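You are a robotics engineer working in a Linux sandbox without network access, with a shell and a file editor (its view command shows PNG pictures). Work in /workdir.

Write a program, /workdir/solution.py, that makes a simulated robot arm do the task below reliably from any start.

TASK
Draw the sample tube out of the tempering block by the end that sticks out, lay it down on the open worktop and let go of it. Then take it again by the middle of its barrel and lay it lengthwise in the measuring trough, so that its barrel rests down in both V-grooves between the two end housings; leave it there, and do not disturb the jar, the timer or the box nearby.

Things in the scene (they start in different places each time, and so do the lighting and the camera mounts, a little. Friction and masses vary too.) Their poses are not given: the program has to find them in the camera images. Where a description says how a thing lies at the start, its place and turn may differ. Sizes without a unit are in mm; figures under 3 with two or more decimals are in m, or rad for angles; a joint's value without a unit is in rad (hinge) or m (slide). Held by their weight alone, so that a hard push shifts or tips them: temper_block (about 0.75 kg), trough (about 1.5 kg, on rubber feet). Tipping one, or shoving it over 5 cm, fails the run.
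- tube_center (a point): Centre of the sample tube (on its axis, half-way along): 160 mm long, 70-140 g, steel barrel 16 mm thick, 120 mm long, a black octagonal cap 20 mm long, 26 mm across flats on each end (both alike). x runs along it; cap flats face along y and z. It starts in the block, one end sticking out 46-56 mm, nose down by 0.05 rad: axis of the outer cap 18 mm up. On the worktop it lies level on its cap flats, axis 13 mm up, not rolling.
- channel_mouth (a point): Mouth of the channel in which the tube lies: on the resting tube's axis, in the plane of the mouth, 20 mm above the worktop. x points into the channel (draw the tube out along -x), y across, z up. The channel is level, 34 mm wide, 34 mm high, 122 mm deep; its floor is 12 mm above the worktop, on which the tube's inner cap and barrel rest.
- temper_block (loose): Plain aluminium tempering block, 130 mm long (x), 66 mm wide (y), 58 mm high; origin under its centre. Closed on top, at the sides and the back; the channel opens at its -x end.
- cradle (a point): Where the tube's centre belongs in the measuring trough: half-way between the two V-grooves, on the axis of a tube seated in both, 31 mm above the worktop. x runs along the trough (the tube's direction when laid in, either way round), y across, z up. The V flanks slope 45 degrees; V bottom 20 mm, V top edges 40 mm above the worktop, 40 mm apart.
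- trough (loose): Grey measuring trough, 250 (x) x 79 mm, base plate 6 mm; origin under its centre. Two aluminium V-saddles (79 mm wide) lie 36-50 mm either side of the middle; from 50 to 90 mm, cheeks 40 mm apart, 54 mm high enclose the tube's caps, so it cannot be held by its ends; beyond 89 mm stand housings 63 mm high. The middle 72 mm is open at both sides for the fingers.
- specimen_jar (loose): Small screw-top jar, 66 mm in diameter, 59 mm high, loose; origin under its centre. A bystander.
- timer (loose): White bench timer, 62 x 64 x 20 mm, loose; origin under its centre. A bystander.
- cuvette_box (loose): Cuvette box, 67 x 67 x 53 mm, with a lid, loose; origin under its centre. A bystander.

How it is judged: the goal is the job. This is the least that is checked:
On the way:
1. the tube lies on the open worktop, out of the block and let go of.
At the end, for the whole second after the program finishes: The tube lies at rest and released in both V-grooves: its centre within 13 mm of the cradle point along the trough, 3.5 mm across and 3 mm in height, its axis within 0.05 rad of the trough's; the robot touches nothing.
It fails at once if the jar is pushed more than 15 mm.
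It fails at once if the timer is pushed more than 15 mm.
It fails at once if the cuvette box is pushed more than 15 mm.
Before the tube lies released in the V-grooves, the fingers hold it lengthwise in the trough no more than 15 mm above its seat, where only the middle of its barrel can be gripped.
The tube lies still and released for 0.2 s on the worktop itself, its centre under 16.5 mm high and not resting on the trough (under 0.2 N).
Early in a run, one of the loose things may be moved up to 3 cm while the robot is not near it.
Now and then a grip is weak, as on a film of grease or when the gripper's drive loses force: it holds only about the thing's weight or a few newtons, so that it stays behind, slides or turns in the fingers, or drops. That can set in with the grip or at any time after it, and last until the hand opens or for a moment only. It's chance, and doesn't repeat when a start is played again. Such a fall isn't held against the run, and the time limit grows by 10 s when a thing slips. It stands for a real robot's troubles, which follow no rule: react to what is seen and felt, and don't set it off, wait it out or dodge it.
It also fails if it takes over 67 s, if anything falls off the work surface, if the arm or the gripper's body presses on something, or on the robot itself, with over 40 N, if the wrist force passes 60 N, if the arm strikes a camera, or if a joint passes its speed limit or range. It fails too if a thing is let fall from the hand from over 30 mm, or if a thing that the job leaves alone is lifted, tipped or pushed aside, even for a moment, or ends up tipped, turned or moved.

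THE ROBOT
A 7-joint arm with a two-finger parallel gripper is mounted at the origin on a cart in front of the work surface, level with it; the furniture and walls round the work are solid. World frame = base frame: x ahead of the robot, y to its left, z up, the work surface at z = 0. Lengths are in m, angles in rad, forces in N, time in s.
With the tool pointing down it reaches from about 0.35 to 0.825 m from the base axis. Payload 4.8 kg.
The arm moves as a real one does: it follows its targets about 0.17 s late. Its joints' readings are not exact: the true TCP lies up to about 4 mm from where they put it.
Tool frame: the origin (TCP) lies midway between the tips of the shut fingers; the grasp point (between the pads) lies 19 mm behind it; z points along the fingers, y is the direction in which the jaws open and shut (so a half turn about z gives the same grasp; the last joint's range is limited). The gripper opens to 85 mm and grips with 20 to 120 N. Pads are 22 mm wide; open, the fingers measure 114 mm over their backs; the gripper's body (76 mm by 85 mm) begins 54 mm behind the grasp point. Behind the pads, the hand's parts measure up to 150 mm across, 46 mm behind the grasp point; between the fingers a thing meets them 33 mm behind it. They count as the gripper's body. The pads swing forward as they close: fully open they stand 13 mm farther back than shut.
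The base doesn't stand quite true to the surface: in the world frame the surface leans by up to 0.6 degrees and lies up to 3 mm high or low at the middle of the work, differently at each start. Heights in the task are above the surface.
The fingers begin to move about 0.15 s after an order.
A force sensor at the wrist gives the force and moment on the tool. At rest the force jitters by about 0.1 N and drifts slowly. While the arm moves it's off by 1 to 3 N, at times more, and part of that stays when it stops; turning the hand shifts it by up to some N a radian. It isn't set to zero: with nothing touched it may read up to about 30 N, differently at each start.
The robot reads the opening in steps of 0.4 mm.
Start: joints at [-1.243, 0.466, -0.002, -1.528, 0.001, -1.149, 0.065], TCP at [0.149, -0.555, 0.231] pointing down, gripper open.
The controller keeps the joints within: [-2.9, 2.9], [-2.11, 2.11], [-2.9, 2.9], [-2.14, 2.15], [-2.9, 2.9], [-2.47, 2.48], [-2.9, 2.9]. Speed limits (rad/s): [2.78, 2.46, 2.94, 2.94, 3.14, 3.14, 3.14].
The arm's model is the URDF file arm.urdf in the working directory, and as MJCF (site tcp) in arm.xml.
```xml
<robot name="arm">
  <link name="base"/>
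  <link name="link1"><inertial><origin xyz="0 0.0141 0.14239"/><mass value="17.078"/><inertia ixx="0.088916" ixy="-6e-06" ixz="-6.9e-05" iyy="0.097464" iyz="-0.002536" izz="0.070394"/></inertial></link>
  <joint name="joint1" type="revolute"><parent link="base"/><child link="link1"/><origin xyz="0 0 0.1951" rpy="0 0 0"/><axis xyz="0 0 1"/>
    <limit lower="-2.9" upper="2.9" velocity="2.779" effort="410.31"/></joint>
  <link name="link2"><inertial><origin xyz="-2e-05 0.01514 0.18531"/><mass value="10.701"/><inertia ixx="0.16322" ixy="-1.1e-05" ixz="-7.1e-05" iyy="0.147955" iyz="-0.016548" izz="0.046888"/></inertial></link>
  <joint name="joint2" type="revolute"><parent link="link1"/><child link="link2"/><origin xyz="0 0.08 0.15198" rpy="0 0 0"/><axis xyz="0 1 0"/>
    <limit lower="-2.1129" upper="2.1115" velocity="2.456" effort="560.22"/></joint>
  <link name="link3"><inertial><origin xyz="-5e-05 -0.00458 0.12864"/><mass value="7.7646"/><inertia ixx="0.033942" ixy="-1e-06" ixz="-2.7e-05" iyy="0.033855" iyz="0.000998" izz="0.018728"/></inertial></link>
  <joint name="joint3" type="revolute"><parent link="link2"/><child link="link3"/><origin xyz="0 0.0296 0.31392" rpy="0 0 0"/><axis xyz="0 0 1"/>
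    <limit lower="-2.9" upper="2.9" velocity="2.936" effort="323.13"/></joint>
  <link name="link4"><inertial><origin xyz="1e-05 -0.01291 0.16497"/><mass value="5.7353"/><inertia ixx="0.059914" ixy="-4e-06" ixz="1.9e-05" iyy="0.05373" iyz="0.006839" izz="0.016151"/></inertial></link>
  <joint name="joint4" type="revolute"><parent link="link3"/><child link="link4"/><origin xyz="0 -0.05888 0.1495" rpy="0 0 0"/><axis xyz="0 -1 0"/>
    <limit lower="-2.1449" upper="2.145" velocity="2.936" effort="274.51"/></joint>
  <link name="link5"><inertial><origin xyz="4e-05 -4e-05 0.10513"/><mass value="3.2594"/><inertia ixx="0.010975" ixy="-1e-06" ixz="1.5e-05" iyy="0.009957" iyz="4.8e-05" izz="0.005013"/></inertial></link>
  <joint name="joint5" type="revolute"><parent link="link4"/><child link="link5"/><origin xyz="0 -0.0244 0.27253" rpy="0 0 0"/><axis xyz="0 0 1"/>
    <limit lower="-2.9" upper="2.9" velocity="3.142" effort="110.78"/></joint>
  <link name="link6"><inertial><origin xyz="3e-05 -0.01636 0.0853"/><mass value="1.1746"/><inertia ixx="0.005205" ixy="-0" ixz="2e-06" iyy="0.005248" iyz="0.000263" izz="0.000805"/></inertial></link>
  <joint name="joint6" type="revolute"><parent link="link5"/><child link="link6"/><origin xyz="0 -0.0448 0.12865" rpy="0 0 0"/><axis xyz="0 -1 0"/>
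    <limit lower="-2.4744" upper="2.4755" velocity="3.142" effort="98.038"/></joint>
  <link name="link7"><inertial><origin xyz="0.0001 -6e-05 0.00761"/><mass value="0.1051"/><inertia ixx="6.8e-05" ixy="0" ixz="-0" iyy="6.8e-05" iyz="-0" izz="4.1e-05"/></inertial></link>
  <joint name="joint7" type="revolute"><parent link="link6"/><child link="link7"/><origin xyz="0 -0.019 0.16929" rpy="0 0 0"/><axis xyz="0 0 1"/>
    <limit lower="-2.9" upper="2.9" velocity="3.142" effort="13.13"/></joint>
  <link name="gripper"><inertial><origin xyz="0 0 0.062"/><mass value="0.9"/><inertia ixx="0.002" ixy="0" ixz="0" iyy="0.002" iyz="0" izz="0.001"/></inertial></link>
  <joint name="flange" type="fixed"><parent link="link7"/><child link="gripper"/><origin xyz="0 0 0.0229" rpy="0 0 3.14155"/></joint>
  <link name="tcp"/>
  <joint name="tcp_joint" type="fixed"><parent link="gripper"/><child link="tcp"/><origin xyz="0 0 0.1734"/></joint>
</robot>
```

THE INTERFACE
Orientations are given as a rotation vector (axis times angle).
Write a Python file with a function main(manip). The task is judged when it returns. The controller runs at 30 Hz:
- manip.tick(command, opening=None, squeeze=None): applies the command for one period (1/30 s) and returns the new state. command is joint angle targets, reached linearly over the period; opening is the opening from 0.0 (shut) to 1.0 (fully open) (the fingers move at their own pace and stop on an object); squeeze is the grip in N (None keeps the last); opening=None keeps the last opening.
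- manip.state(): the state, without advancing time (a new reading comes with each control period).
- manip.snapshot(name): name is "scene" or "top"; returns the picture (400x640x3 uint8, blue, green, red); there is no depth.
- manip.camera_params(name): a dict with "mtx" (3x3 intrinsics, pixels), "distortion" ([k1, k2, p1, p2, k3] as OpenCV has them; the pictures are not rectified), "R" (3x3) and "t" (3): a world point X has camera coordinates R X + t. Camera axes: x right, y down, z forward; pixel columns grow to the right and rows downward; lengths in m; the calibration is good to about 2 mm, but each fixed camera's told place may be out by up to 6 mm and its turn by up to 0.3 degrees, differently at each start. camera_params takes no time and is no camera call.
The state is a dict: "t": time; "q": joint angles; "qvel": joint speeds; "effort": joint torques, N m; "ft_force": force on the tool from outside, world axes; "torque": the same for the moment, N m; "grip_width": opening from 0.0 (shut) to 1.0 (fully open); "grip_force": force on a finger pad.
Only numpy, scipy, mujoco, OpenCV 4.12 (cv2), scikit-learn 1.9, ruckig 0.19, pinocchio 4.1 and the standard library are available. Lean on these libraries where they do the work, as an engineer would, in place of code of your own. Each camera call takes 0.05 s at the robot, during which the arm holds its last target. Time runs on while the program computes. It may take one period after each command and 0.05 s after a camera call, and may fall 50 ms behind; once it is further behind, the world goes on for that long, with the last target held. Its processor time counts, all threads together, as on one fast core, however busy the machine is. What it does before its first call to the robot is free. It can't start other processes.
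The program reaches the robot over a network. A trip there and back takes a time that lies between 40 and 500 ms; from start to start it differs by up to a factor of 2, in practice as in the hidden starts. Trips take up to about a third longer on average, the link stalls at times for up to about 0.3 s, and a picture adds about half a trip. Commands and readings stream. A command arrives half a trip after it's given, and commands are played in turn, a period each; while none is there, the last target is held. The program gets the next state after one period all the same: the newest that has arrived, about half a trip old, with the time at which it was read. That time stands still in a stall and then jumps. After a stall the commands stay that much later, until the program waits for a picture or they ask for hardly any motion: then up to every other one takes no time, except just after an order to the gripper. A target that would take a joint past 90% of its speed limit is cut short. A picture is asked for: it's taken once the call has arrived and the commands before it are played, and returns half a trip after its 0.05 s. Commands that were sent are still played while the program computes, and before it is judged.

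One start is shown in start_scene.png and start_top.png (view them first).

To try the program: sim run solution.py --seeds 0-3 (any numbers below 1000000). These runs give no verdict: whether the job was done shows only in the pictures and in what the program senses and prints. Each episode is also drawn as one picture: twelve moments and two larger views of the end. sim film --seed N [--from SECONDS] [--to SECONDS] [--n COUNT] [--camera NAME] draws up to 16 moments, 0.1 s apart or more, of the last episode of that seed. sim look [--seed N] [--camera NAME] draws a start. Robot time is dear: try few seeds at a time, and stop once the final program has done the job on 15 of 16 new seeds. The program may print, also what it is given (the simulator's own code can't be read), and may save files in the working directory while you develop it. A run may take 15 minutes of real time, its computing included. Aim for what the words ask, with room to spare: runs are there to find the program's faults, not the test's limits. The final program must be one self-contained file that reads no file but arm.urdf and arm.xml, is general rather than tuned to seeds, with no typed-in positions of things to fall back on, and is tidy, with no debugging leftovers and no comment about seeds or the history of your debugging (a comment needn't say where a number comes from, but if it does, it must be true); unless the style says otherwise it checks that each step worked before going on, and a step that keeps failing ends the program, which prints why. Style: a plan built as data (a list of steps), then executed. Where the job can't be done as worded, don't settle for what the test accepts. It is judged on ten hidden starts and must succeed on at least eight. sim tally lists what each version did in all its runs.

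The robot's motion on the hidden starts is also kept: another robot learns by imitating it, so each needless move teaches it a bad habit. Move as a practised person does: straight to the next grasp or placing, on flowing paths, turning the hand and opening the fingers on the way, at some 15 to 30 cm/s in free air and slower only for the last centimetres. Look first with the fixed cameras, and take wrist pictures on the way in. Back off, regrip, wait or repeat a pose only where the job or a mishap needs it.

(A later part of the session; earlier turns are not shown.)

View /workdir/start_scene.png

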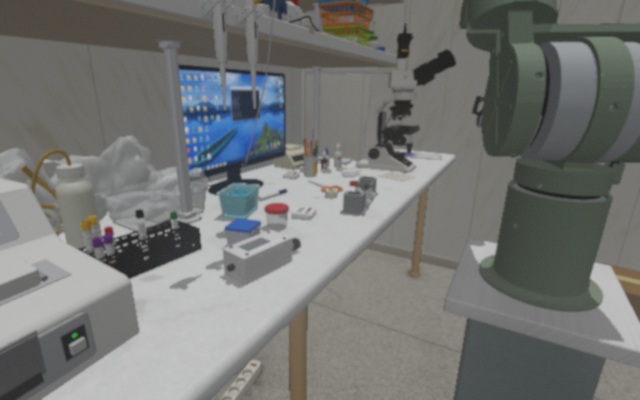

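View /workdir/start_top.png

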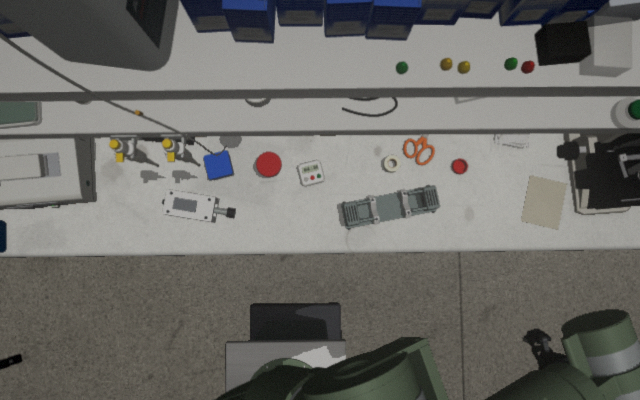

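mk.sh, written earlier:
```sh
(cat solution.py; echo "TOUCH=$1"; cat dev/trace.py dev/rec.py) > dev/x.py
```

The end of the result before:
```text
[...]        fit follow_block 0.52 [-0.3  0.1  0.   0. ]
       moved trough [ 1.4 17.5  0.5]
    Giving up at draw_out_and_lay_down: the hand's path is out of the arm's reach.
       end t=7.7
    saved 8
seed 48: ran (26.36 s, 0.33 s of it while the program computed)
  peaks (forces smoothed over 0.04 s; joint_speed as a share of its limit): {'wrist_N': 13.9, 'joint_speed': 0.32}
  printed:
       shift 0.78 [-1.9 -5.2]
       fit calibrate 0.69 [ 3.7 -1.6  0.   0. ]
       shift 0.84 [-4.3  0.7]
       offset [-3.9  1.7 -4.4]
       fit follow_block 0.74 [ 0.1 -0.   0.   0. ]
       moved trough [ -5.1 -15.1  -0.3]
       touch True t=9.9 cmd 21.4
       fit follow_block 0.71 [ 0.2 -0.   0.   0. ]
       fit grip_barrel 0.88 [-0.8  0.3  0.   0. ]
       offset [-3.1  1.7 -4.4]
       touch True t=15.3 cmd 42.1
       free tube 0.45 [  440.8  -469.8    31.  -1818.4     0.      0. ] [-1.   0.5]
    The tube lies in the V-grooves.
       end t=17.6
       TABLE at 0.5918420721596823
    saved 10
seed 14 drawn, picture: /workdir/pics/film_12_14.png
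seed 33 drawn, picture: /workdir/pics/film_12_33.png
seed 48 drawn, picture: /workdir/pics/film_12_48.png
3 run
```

```bash
cd /workdir && wc -l solution.py && sed -n 1,420p solution.py
```

```bash
cd /workdir && sed -n 420,820p solution.py
```

```bash
cd /workdir && sed -n 820,1250p solution.py; cat dev/mk.sh; cat dev/ed.py; ls dev; sim tally
```

```text
1168 solution.py
"""Draws the sample tube out of the tempering block, lays it on the worktop, takes it again by
the middle of its barrel and lays it in the measuring trough.

Things are found by painting simple models of them and fitting these to the camera pictures.
The arm is fitted in the same way, which takes out the errors of the cameras and the joints.
The job is a list of steps (make_plan); after a mishap the list is made anew from a fresh look.

A place is (x, y, yaw) and a pose is (x, y, z, yaw, pitch, roll), both as the top camera has them.
The hand's pose is that of the point where it holds the tube's axis, x along the tube, z up.
The tube's pose is that of the centre of its leading cap, x pointing away from the barrel.
"""
import itertools
from collections import Counter
from typing import NamedTuple

import cv2
import mujoco
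import numpy as np
import ruckig
from scipy.spatial.transform import Rotation

cv2.setNumThreads(1)

PERIOD = 1 / 30
SIDES = (-1, 1)
QUADRANTS = list(itertools.product(SIDES, SIDES))

# The tube, the block and the trough.
CAP_TO_MIDDLE = 0.070
LYING_Z, SEATED_Z = 0.013, 0.031
STORED_Z, STORED_PITCH = 0.018, 0.05
CHANNEL_Z = 0.029             # a tube on this level has the same play above and below
BLOCK_HALF = 0.065
BARREL_PLAY = 0.009

# The hand.
FULL_GAP = 0.085
HOLD_DEPTH = 0.007            # the tube's axis is held this far behind the shut fingertips
WRIST_HEIGHT = 0.359          # joint 6 above the held axis
GAP, NARROW_GAP = 0.044, 0.036
FIRM_GRIP, LIGHT_GRIP = 40, 20
CAP_WIDTHS, BARREL_WIDTHS = (0.020, 0.030), (0.010, 0.019)

# The motion.
TRAVEL, BRISK, NEAR, CREEP = 0.28, 0.18, 0.10, 0.012
HOVER_Z, CARRY_Z, LOOKOUT_Z = 0.085, 0.094, 0.14
LAY_PITCH = -0.06             # the far cap lands first, softly, as the tube turns between the pads
SEAT_PITCH = 0.06             # likewise one saddle is met first
TOUCH_FORCE, TOUCH_TORQUE = 2.5, 0.07
MARGIN = 0.008
BUMP_FORCE = 12.0
MAX_TRIES = 4

# The work cell.
WORK_AREA = np.array([[0.37, -0.52], [0.68, 0.42]])
SHELF_Y, SHELF_X = (-0.03, 0.03), (0.585, 0.555)   # the wrist stays short of the shelf and its pipettes


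class Mishap(Exception):
    """A step did not work, and a new try may."""


class Stuck(Exception):
    """There is no safe way to go on."""


# ---------------------------------------------------------------- geometry

def rot2(angle):
    return np.array([[np.cos(angle), -np.sin(angle)], [np.sin(angle), np.cos(angle)]])


def heading(angle):
    return np.array([np.cos(angle), np.sin(angle)])


def wrap(angle, period=2 * np.pi):
    return (angle + period / 2) % period - period / 2


def orientation(pose):
    return Rotation.from_euler("ZYX", pose[..., 3:]).as_matrix()


def carried(points, poses):
    """Points given in a frame, for one pose of the frame or several."""
    return points @ orientation(poses).swapaxes(-1, -2) + poses[..., None, :3]


def placed(place, z=0.0, pitch=0.0, roll=0.0):
    return np.array([place[0], place[1], z, place[2], pitch, roll])


def place_of(pose):
    return pose[[0, 1, 3]]


def along(pose, distance):
    return np.concatenate([pose[..., :3] + distance * orientation(pose)[..., 0], pose[..., 3:]], -1)


def changed(pose, z=0.0, pitch=0.0):
    return pose + [0, 0, z, 0, pitch, 0]


def smoothstep(share):
    share = np.clip(share, 0, 1)
    return share * share * (3 - 2 * share)


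# ---------------------------------------------------------------- how things look
# A look is a list of convex parts (corners, shade), painted in that order. The builders
# take mm, and a shade is a brightness as a share of the worktop's.

def hull(corners, shade):
    return [(np.array(corners, float) / 1000, shade)]


def plate(xs, ys, z, shade):
    return hull([(x, y, z) for x in xs for y in ys], shade)


def ring(radius, count=16):
    return [radius * heading((k + 0.5) * 2 * np.pi / count) for k in range(count)]


def disc(x, y, z, radius, shade):
    return hull([(x + u, y + v, z) for u, v in ring(radius)], shade)


def cuboid(xs, ys, zs, top, side):
    return hull(list(itertools.product(xs, ys, zs)), side) + plate(xs, ys, zs[1], top)


def post(radius, zs, shade, y=0):
    return hull([(u, y + v, z) for z in zs for u, v in ring(radius)], shade)


def rod(xs, radius, top, side):
    outline = [(x, u, v) for x in xs for u, v in ring(radius * 1.08, 8)]
    return hull(outline, side) + plate(xs, (-radius / 2, radius / 2), radius, top)


def block_look(from_above=True):
    knob = hull([(x, u, 30 + v) for x in (68, 75) for u, v in ring(7)], 0.2)
    parts = cuboid((-65, 65), (-33, 33), (0, 58), 1.03, 0.58) + plate((-20, 40), (-15, 15), 58, 0.62)
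    for sx, sy in QUADRANTS:
        parts += disc(49.5 * sx, 24 * sy, 58.5, 3.5, 0.25)
    return knob + parts if from_above else parts + knob


def trough_look():
    parts = []
    for sx, sy in QUADRANTS:
        parts += disc(112 * sx, 31 * sy, 3, 7, 0.3)
    parts += cuboid((-125, 125), (-34, 34), (0, 6), 0.62, 0.5)
    for sx, sy in QUADRANTS:
        parts += cuboid((36 * sx, 50 * sx), (0, 30 * sy), (6, 20), 0.45, 0.45)
        parts += cuboid((50 * sx, 90 * sx), (20 * sy, 26 * sy), (6, 54), 0.4, 0.4)
        parts += cuboid((89 * sx, 122 * sx), (0, 29 * sy), (6, 63), 0.36, 0.36)
    for sx, sy in QUADRANTS:
        for flank in (((0, 20), (20, 40)), ((39, 22), (30, 40))):
            parts += hull([(x * sx, y * sy, z) for x in (36, 50) for y, z in flank], 0.76)
        parts += plate((36 * sx, 50 * sx), (20 * sy, 31 * sy), 40, 1.0)
        parts += disc(43 * sx, 25.5 * sy, 41, 3, 0.35)
        parts += plate((50 * sx, 90 * sx), (20 * sy, 26 * sy), 54, 0.7)
    for sx in SIDES:
        parts += plate((89 * sx, 122 * sx), (-29, 29), 63, 0.68)
        for x in (95, 102, 109, 116):
            parts += plate((x * sx - 1.2, x * sx + 1.2), (-21, 21), 63, 0.28)
    return parts


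def timer_look():
    parts = cuboid((-32, 32), (-32, 32), (0, 14), 0.75, 0.75) + plate((-29, 29), (-29, 29), 20, 1.05)
    parts += plate((-22, 22), (3, 22), 20, 0.85)
    for digits in ((-16, -2), (9, 21)):
        parts += plate(digits, (8, 18), 20, 0.4)
    for x, shade in ((-17.5, 0.8), (0, 0.35), (17.5, 0.33)):
        parts += disc(x, -13, 21, 5.8, shade)
    return parts


def tube_look(length=160):
    """The whole tube, or a length of it from the leading cap on."""
    parts = rod((max(10 - length, -130), -10), 8, 0.9, 0.55) + rod((-10, 10), 13, 0.24, 0.17)
    return parts + (rod((-150, -130), 13, 0.24, 0.17) if length == 160 else [])


def finger_joints(gap):
    """The pivots (y, z) in mm of one finger's linkage in the hand's frame."""
    reach = 500 * gap - 5.5
    palm, drive = np.array([[13.2, 101.8], [30.6, 107.8]]) - [0, 1000 * HOLD_DEPTH]
    inner = palm + [reach, -np.sqrt(57.5 ** 2 - reach ** 2)]
    knuckle = drive + rot2(np.arcsin(reach / 57.5) - 0.7) @ [31.5, 3.8]
    return palm, inner, inner + [18, 6.5], knuckle, drive


def hand_look(gap):
    palm, inner, outer, knuckle, drive = finger_joints(gap)
    zs = np.array([78, 97, 173.4, 200]) - 1000 * HOLD_DEPTH
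    parts = post(37, zs[1:3], 0.08) + post(32, zs[2:], 0.4) + cuboid((-25, 25), (-20, 20), zs[:2], 0.08, 0.08)
    links = [(palm, inner, 14.5, 5), (inner, outer, 5, 6.5), (outer, knuckle, 12, 5.5), (knuckle, drive, 3, 4)]
    for side in SIDES:
        parts += cuboid((-11, 11), side * (500 * gap + np.array([0, 9])), inner[1] - [44.5, 4], 0.34, 0.34)
        for a, b, depth, radius in links:
            ends = [end + corner for end in (a, b) for corner in ring(radius, 8)]
            parts += hull([(x, side * y, z) for x in (-depth, depth) for y, z in ends], 0.08)
    return parts


def wrist_look():
    """The hand's shaft and the drums round joint 6, in the frame of link 6."""
    drums = [((88, 125), 49, 0.42), ((61, 88), 49, 0.62), ((29, 61), 53, 0.45), ((4, 29), 49, 0.62),
             ((-5, 4), 41, 0.15), ((-8, -5), 44, 0.8), ((-32, -8), 49, 0.58), ((-32,), 49, 0.27)]
    parts = post(38, (56, 170), 0.2, y=-19) + post(33, (56,), 0.57, y=-19)
    for ys, radius, shade in drums:
        parts += hull([(u, y, v) for y in ys for u, v in ring(radius, 24)], shade)
    return parts


# ---------------------------------------------------------------- the things

class Kind(NamedTuple):
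    look: list
    layer: str        # the layer of a picture in which it stands out
    level: float      # the height of what is seen from above
    grain: float      # the size of the details by which it is searched for
    period: float     # the turn after which it looks the same; 0 for any
    solids: list      # upright prisms in mm: x, y, half length, half width, corner radius, height


KINDS = {
    "block": Kind(block_look(), "grey", 0.058, 0.003, 2 * np.pi, [(0, 0, 65, 33, 0, 58)]),
    "trough": Kind(trough_look(), "grey", 0.045, 0.007, np.pi,
                   [(0, 0, 125, 39, 0, 6)]
                   + [(43 * sx, 0, 7, 39, 0, 23) for sx in SIDES]
                   + [(107 * sx, 0, 18, 31, 0, 63) for sx in SIDES]
                   + [(43 * sx, 27 * sy, 7, 12, 0, 40) for sx, sy in QUADRANTS]
                   + [(70 * sx, 24 * sy, 20, 4, 0, 54) for sx, sy in QUADRANTS]),
    "jar": Kind(disc(0, 0, 57, 32.5, 0.55), "red", 0.057, 0.006, 0, [(0, 0, 33, 33, 33, 59)]),
    "box": Kind(plate((-32, 32), (-32, 32), 52, 0.55), "blue", 0.052, 0.006, np.pi / 2, [(0, 0, 34, 34, 0, 53)]),
    "timer": Kind(timer_look(), "grey", 0.020, 0.003, 2 * np.pi, [(0, 0, 32, 32, 4, 22)]),
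}
TUBE_XS = np.linspace(-0.150, 0.010, 25)
TUBE_POINTS = np.outer(TUBE_XS, [1, 0, 0])
TUBE_RADII = np.where(np.abs(TUBE_XS + CAP_TO_MIDDLE) > 0.059, 0.013, 0.008)
TUBE_RIMS = np.array([[x, *(radius * heading(k * np.pi / 4))] for x, radius in zip(TUBE_XS, TUBE_RADII)
                      for k in range(8)])


def hand_points(gap):
    """Points over the outside of the fingers and the underside of the gripper's body."""
    _, inner, outer, knuckle, _ = finger_joints(gap)
    tip = np.array([500 * gap, inner[1] - 44.5])
    profile = np.array([[11, *tip], [11, *(tip + [9, 0])], [11, *(tip + [9, 31])], [14, *(outer + [3, -6])],
                        [14, *(outer + [7, 0])], [14, *(knuckle + [7, 0])]])
    edge = np.vstack([np.linspace(a, b, 4) for a, b in zip(profile, profile[1:])])
    fingers = [edge * [sx, sy, 1] for sx in (-1, 0, 1) for sy in SIDES]
    links = [[20 * sx, inner[0] * sy, inner[1] - 5] for sx, sy in QUADRANTS]
    return np.vstack(fingers + [links, [[u, v, 66] for u, v in ring(40)]]) / 1000


# ---------------------------------------------------------------- seeing

PLANE_MOVES = np.eye(6)[[0, 1, 3]] * [[0.001], [0.001], [0.02]]
GOOD_FIT, SURE_FIT = 0.4, 0.55


def contrast(image):
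    """Local contrast, squashed so that shadows and exposure count for little."""
    level = np.log(image + 0.2)
    return np.tanh((level - cv2.GaussianBlur(level, (0, 0), 2.0)) / 0.17)


def paint(look, to_pixels, backdrop, blur):
    """Paints a look over a backdrop. Returns the picture and where the look is in it."""
    fine = 4
    height, width = backdrop.shape
    shades = np.zeros((height * fine, width * fine), np.float32)
    pixels = to_pixels(np.vstack([corners for corners, _ in look])) * fine + (fine - 1) / 2
    pixels = np.round(pixels * 16).astype(np.int32)
    first = 0
    for corners, shade in look:
        cv2.fillConvexPoly(shades, cv2.convexHull(pixels[first:first + len(corners)]), shade, shift=4)
        first += len(corners)
    shades, cover = (cv2.GaussianBlur(cv2.resize(layer, (width, height), interpolation=cv2.INTER_AREA), (0, 0), blur)
                     for layer in (shades, np.sign(shades)))
    return shades + (1 - cover) * backdrop, cover > 0.02


def register(expected, mask, seen, flows, amounts):
    """How much of each affine flow brings the masked pixels of one image onto another (robust
    Gauss-Newton). Returns their correlation and the amounts."""
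    rows, columns = np.nonzero(mask)
    flows = np.c_[columns, rows, np.ones(len(rows))] @ flows
    layers = np.dstack([seen, *np.gradient(seen)[::-1]])
    wanted, wanted_slope = expected[mask], np.dstack(np.gradient(expected)[::-1])[mask]
    for _ in range(25):
        at = (np.c_[columns, rows] + np.tensordot(amounts, flows, 1)).astype(np.float32)
        found = cv2.remap(layers, at[None], None, cv2.INTER_CUBIC)[0]
        error = wanted - found[:, 0]
        slopes = (flows * (wanted_slope + found[:, 1:])).sum(-1) / 2
        weighted = slopes / (1 + (error / 0.5) ** 2)
        step = np.linalg.solve(weighted @ slopes.T + 1e-3 * np.eye(len(flows)), weighted @ error)
        amounts = amounts + step
        if np.abs(step).max() < 0.01:
            break
    return float(wanted @ found[:, 0] / (np.linalg.norm(wanted) * np.linalg.norm(found[:, 0]) + 1e-6)), amounts


class Camera:
    def __init__(self, manip, name):
        params = manip.camera_params(name)
        self.K, self.lens, self.R, self.t = (np.array(params[key], float) for key in ("mtx", "distortion", "R", "t"))
        self.blur = {"top": 0.65, "scene": 1.25}[name]

    def project(self, points):
        ray = points @ self.R.T + self.t
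        flat = ray[..., :2] / ray[..., 2:]
        r2 = (flat * flat).sum(-1, keepdims=True)
        k1, k2, _, _, k3 = self.lens
        return flat * (1 + r2 * (k1 + r2 * (k2 + r2 * k3))) * np.diag(self.K)[:2] + self.K[:2, 2]

    def across(self, point):
        """The two directions square to the line of sight to a point: level, and upward."""
        ray = point + self.R.T @ self.t
        level = np.cross(ray, [0, 0, 1])
        axes = np.array([level, np.cross(level, ray)])
        return axes / np.linalg.norm(axes, axis=1, keepdims=True)

    def free_of(self, bodies):
        """Which pixels are not hidden by the convex bodies."""
        free = np.ones((400, 640), np.uint8)
        for corners in bodies:
            cv2.fillConvexPoly(free, cv2.convexHull(self.project(corners).round().astype(np.int32)), 0)
        return free


class Picture:
    def __init__(self, camera, image, hidden_by=()):
        self.camera = camera
        self.free = camera.free_of(hidden_by)
        blue, green, red = cv2.split(image.astype(np.float32))
        grey = 0.11 * blue + 0.59 * green + 0.3 * red
        self.layers = {"grey": grey / np.percentile(grey[::4, ::4], 85),
                       "red": np.clip((green + 8) / (red + 8) / 0.8, 0.55, 1),
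                       "blue": np.clip((red + 8) / (blue + 8) / 0.8, 0.55, 1)}

    def plan_view(self, image, xs, ys, z):
        """An image of this camera's resampled on a level grid: columns along xs, rows along ys."""
        grid = np.stack(np.broadcast_arrays(xs[None], ys[:, None], z), -1)
        return cv2.remap(image, self.camera.project(grid).astype(np.float32), None, cv2.INTER_LINEAR,
                         borderMode=cv2.BORDER_REPLICATE)

    def search(self, look, layer, level, cell, area, turns, count):
        """The likeliest few places of a look whose origin lies within an area."""
        half = int(max(np.linalg.norm(corners[:, :2], axis=1).max() for corners, _ in look) / cell) + 4
        xs, ys = (np.arange(low - half * cell, high + (half + 1) * cell, cell) for low, high in area.T)
        smooth = cv2.GaussianBlur(self.layers[layer], (0, 0), cell / 0.006)
        seen = contrast(self.plan_view(smooth, xs, ys, level)) * self.plan_view(self.free, xs, ys, level)
        image, mask = paint(look, lambda corners: corners[:, :2] / cell + half,
                            np.ones((2 * half + 1,) * 2, np.float32), 0.65)
        upright = np.dstack([contrast(image) * mask, mask]).astype(np.float32)
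        hits = []
        for turn in turns:
            spin = cv2.getRotationMatrix2D((half, half), -np.degrees(turn), 1)
            pattern, support = cv2.split(cv2.warpAffine(upright, spin, mask.shape))
            energy = cv2.matchTemplate(seen * seen, support, cv2.TM_CCORR) + 0.2 * (pattern ** 2).sum()
            _, score, _, (i, j) = cv2.minMaxLoc(cv2.matchTemplate(seen, pattern, cv2.TM_CCORR) / np.sqrt(energy))
            hits.append((score, np.array([xs[i + half], ys[j + half], turn])))
        places = []
        for _, place in sorted(hits, key=lambda hit: -hit[0]):
            if all(np.abs((place - other) / [0.015, 0.015, 0.3]).max() > 1 for other in places):
                places.append(place)
        return places[:count]

    def fit(self, look, pose, moves=PLANE_MOVES, layer="grey", slack=2, backdrop=None):
        """Adjusts a pose along the moves (each of about half a pixel, the first two being shifts) until the
        painted look agrees with the picture; it may be slack pixels off at first.
        Returns the agreement, which is 1 at best, and the pose."""
        corners = np.vstack([corners for corners, _ in look])
        outline = self.camera.project(carried(corners, pose))
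        low = np.maximum(outline.min(0).astype(int) - slack - 6, 0)
        high = np.maximum(outline.max(0).astype(int) + slack + 7, 0)
        window = np.s_[low[1]:high[1], low[0]:high[0]]
        free = self.free[window] > 0
        if min(free.shape) < 2 * slack + 12:
            return 0.0, pose
        seen = contrast(self.layers[layer][window]) * free
        behind = np.ones_like(seen) if backdrop is None else backdrop.layers[layer][window]

        def pixels(points, at):
            return self.camera.project(carried(points, at)) - low

        for sweep in range(3):
            image, whole = paint(look, lambda points: pixels(points, pose), behind, self.camera.blur)
            expected, mask = contrast(image), whole & free
            if mask.sum() <= 0.35 * whole.sum():
                return 0.0, pose
            at = pixels(corners, pose)
            flows = np.linalg.pinv(np.c_[at, np.ones(len(at))]) @ (pixels(corners, pose + moves) - at)
            amounts = np.zeros(len(moves))
            if sweep == 0:
                match = cv2.matchTemplate(seen, (expected * whole)[slack:-slack, slack:-slack], cv2.TM_CCORR)
                shift = np.array(cv2.minMaxLoc(match)[3]) - slack
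                amounts[:2] = np.linalg.solve((np.r_[at.mean(0), 1] @ flows[:2]).T, shift)
            score, amounts = register(expected, mask, seen, flows, amounts)
            pose = pose + amounts @ moves
        return score, pose

    def shift_of(self, look, pose, backdrop=None):
        """How well a look is seen, and how far from its pose, square to the line of sight."""
        axes = self.camera.across(pose[:3])
        score, found = self.fit(look, pose, np.c_[axes, np.zeros((2, 3))] / 1000, slack=9, backdrop=backdrop)
        return score, axes @ (found - pose)[:3]

    def locate(self, kind, near=None):
        """The best fit (agreement, place) of a kind of thing: anywhere, or near an earlier place."""
        step = 0.007 / max(np.abs(corners[:, :2]).max() for corners, _ in kind.look)
```

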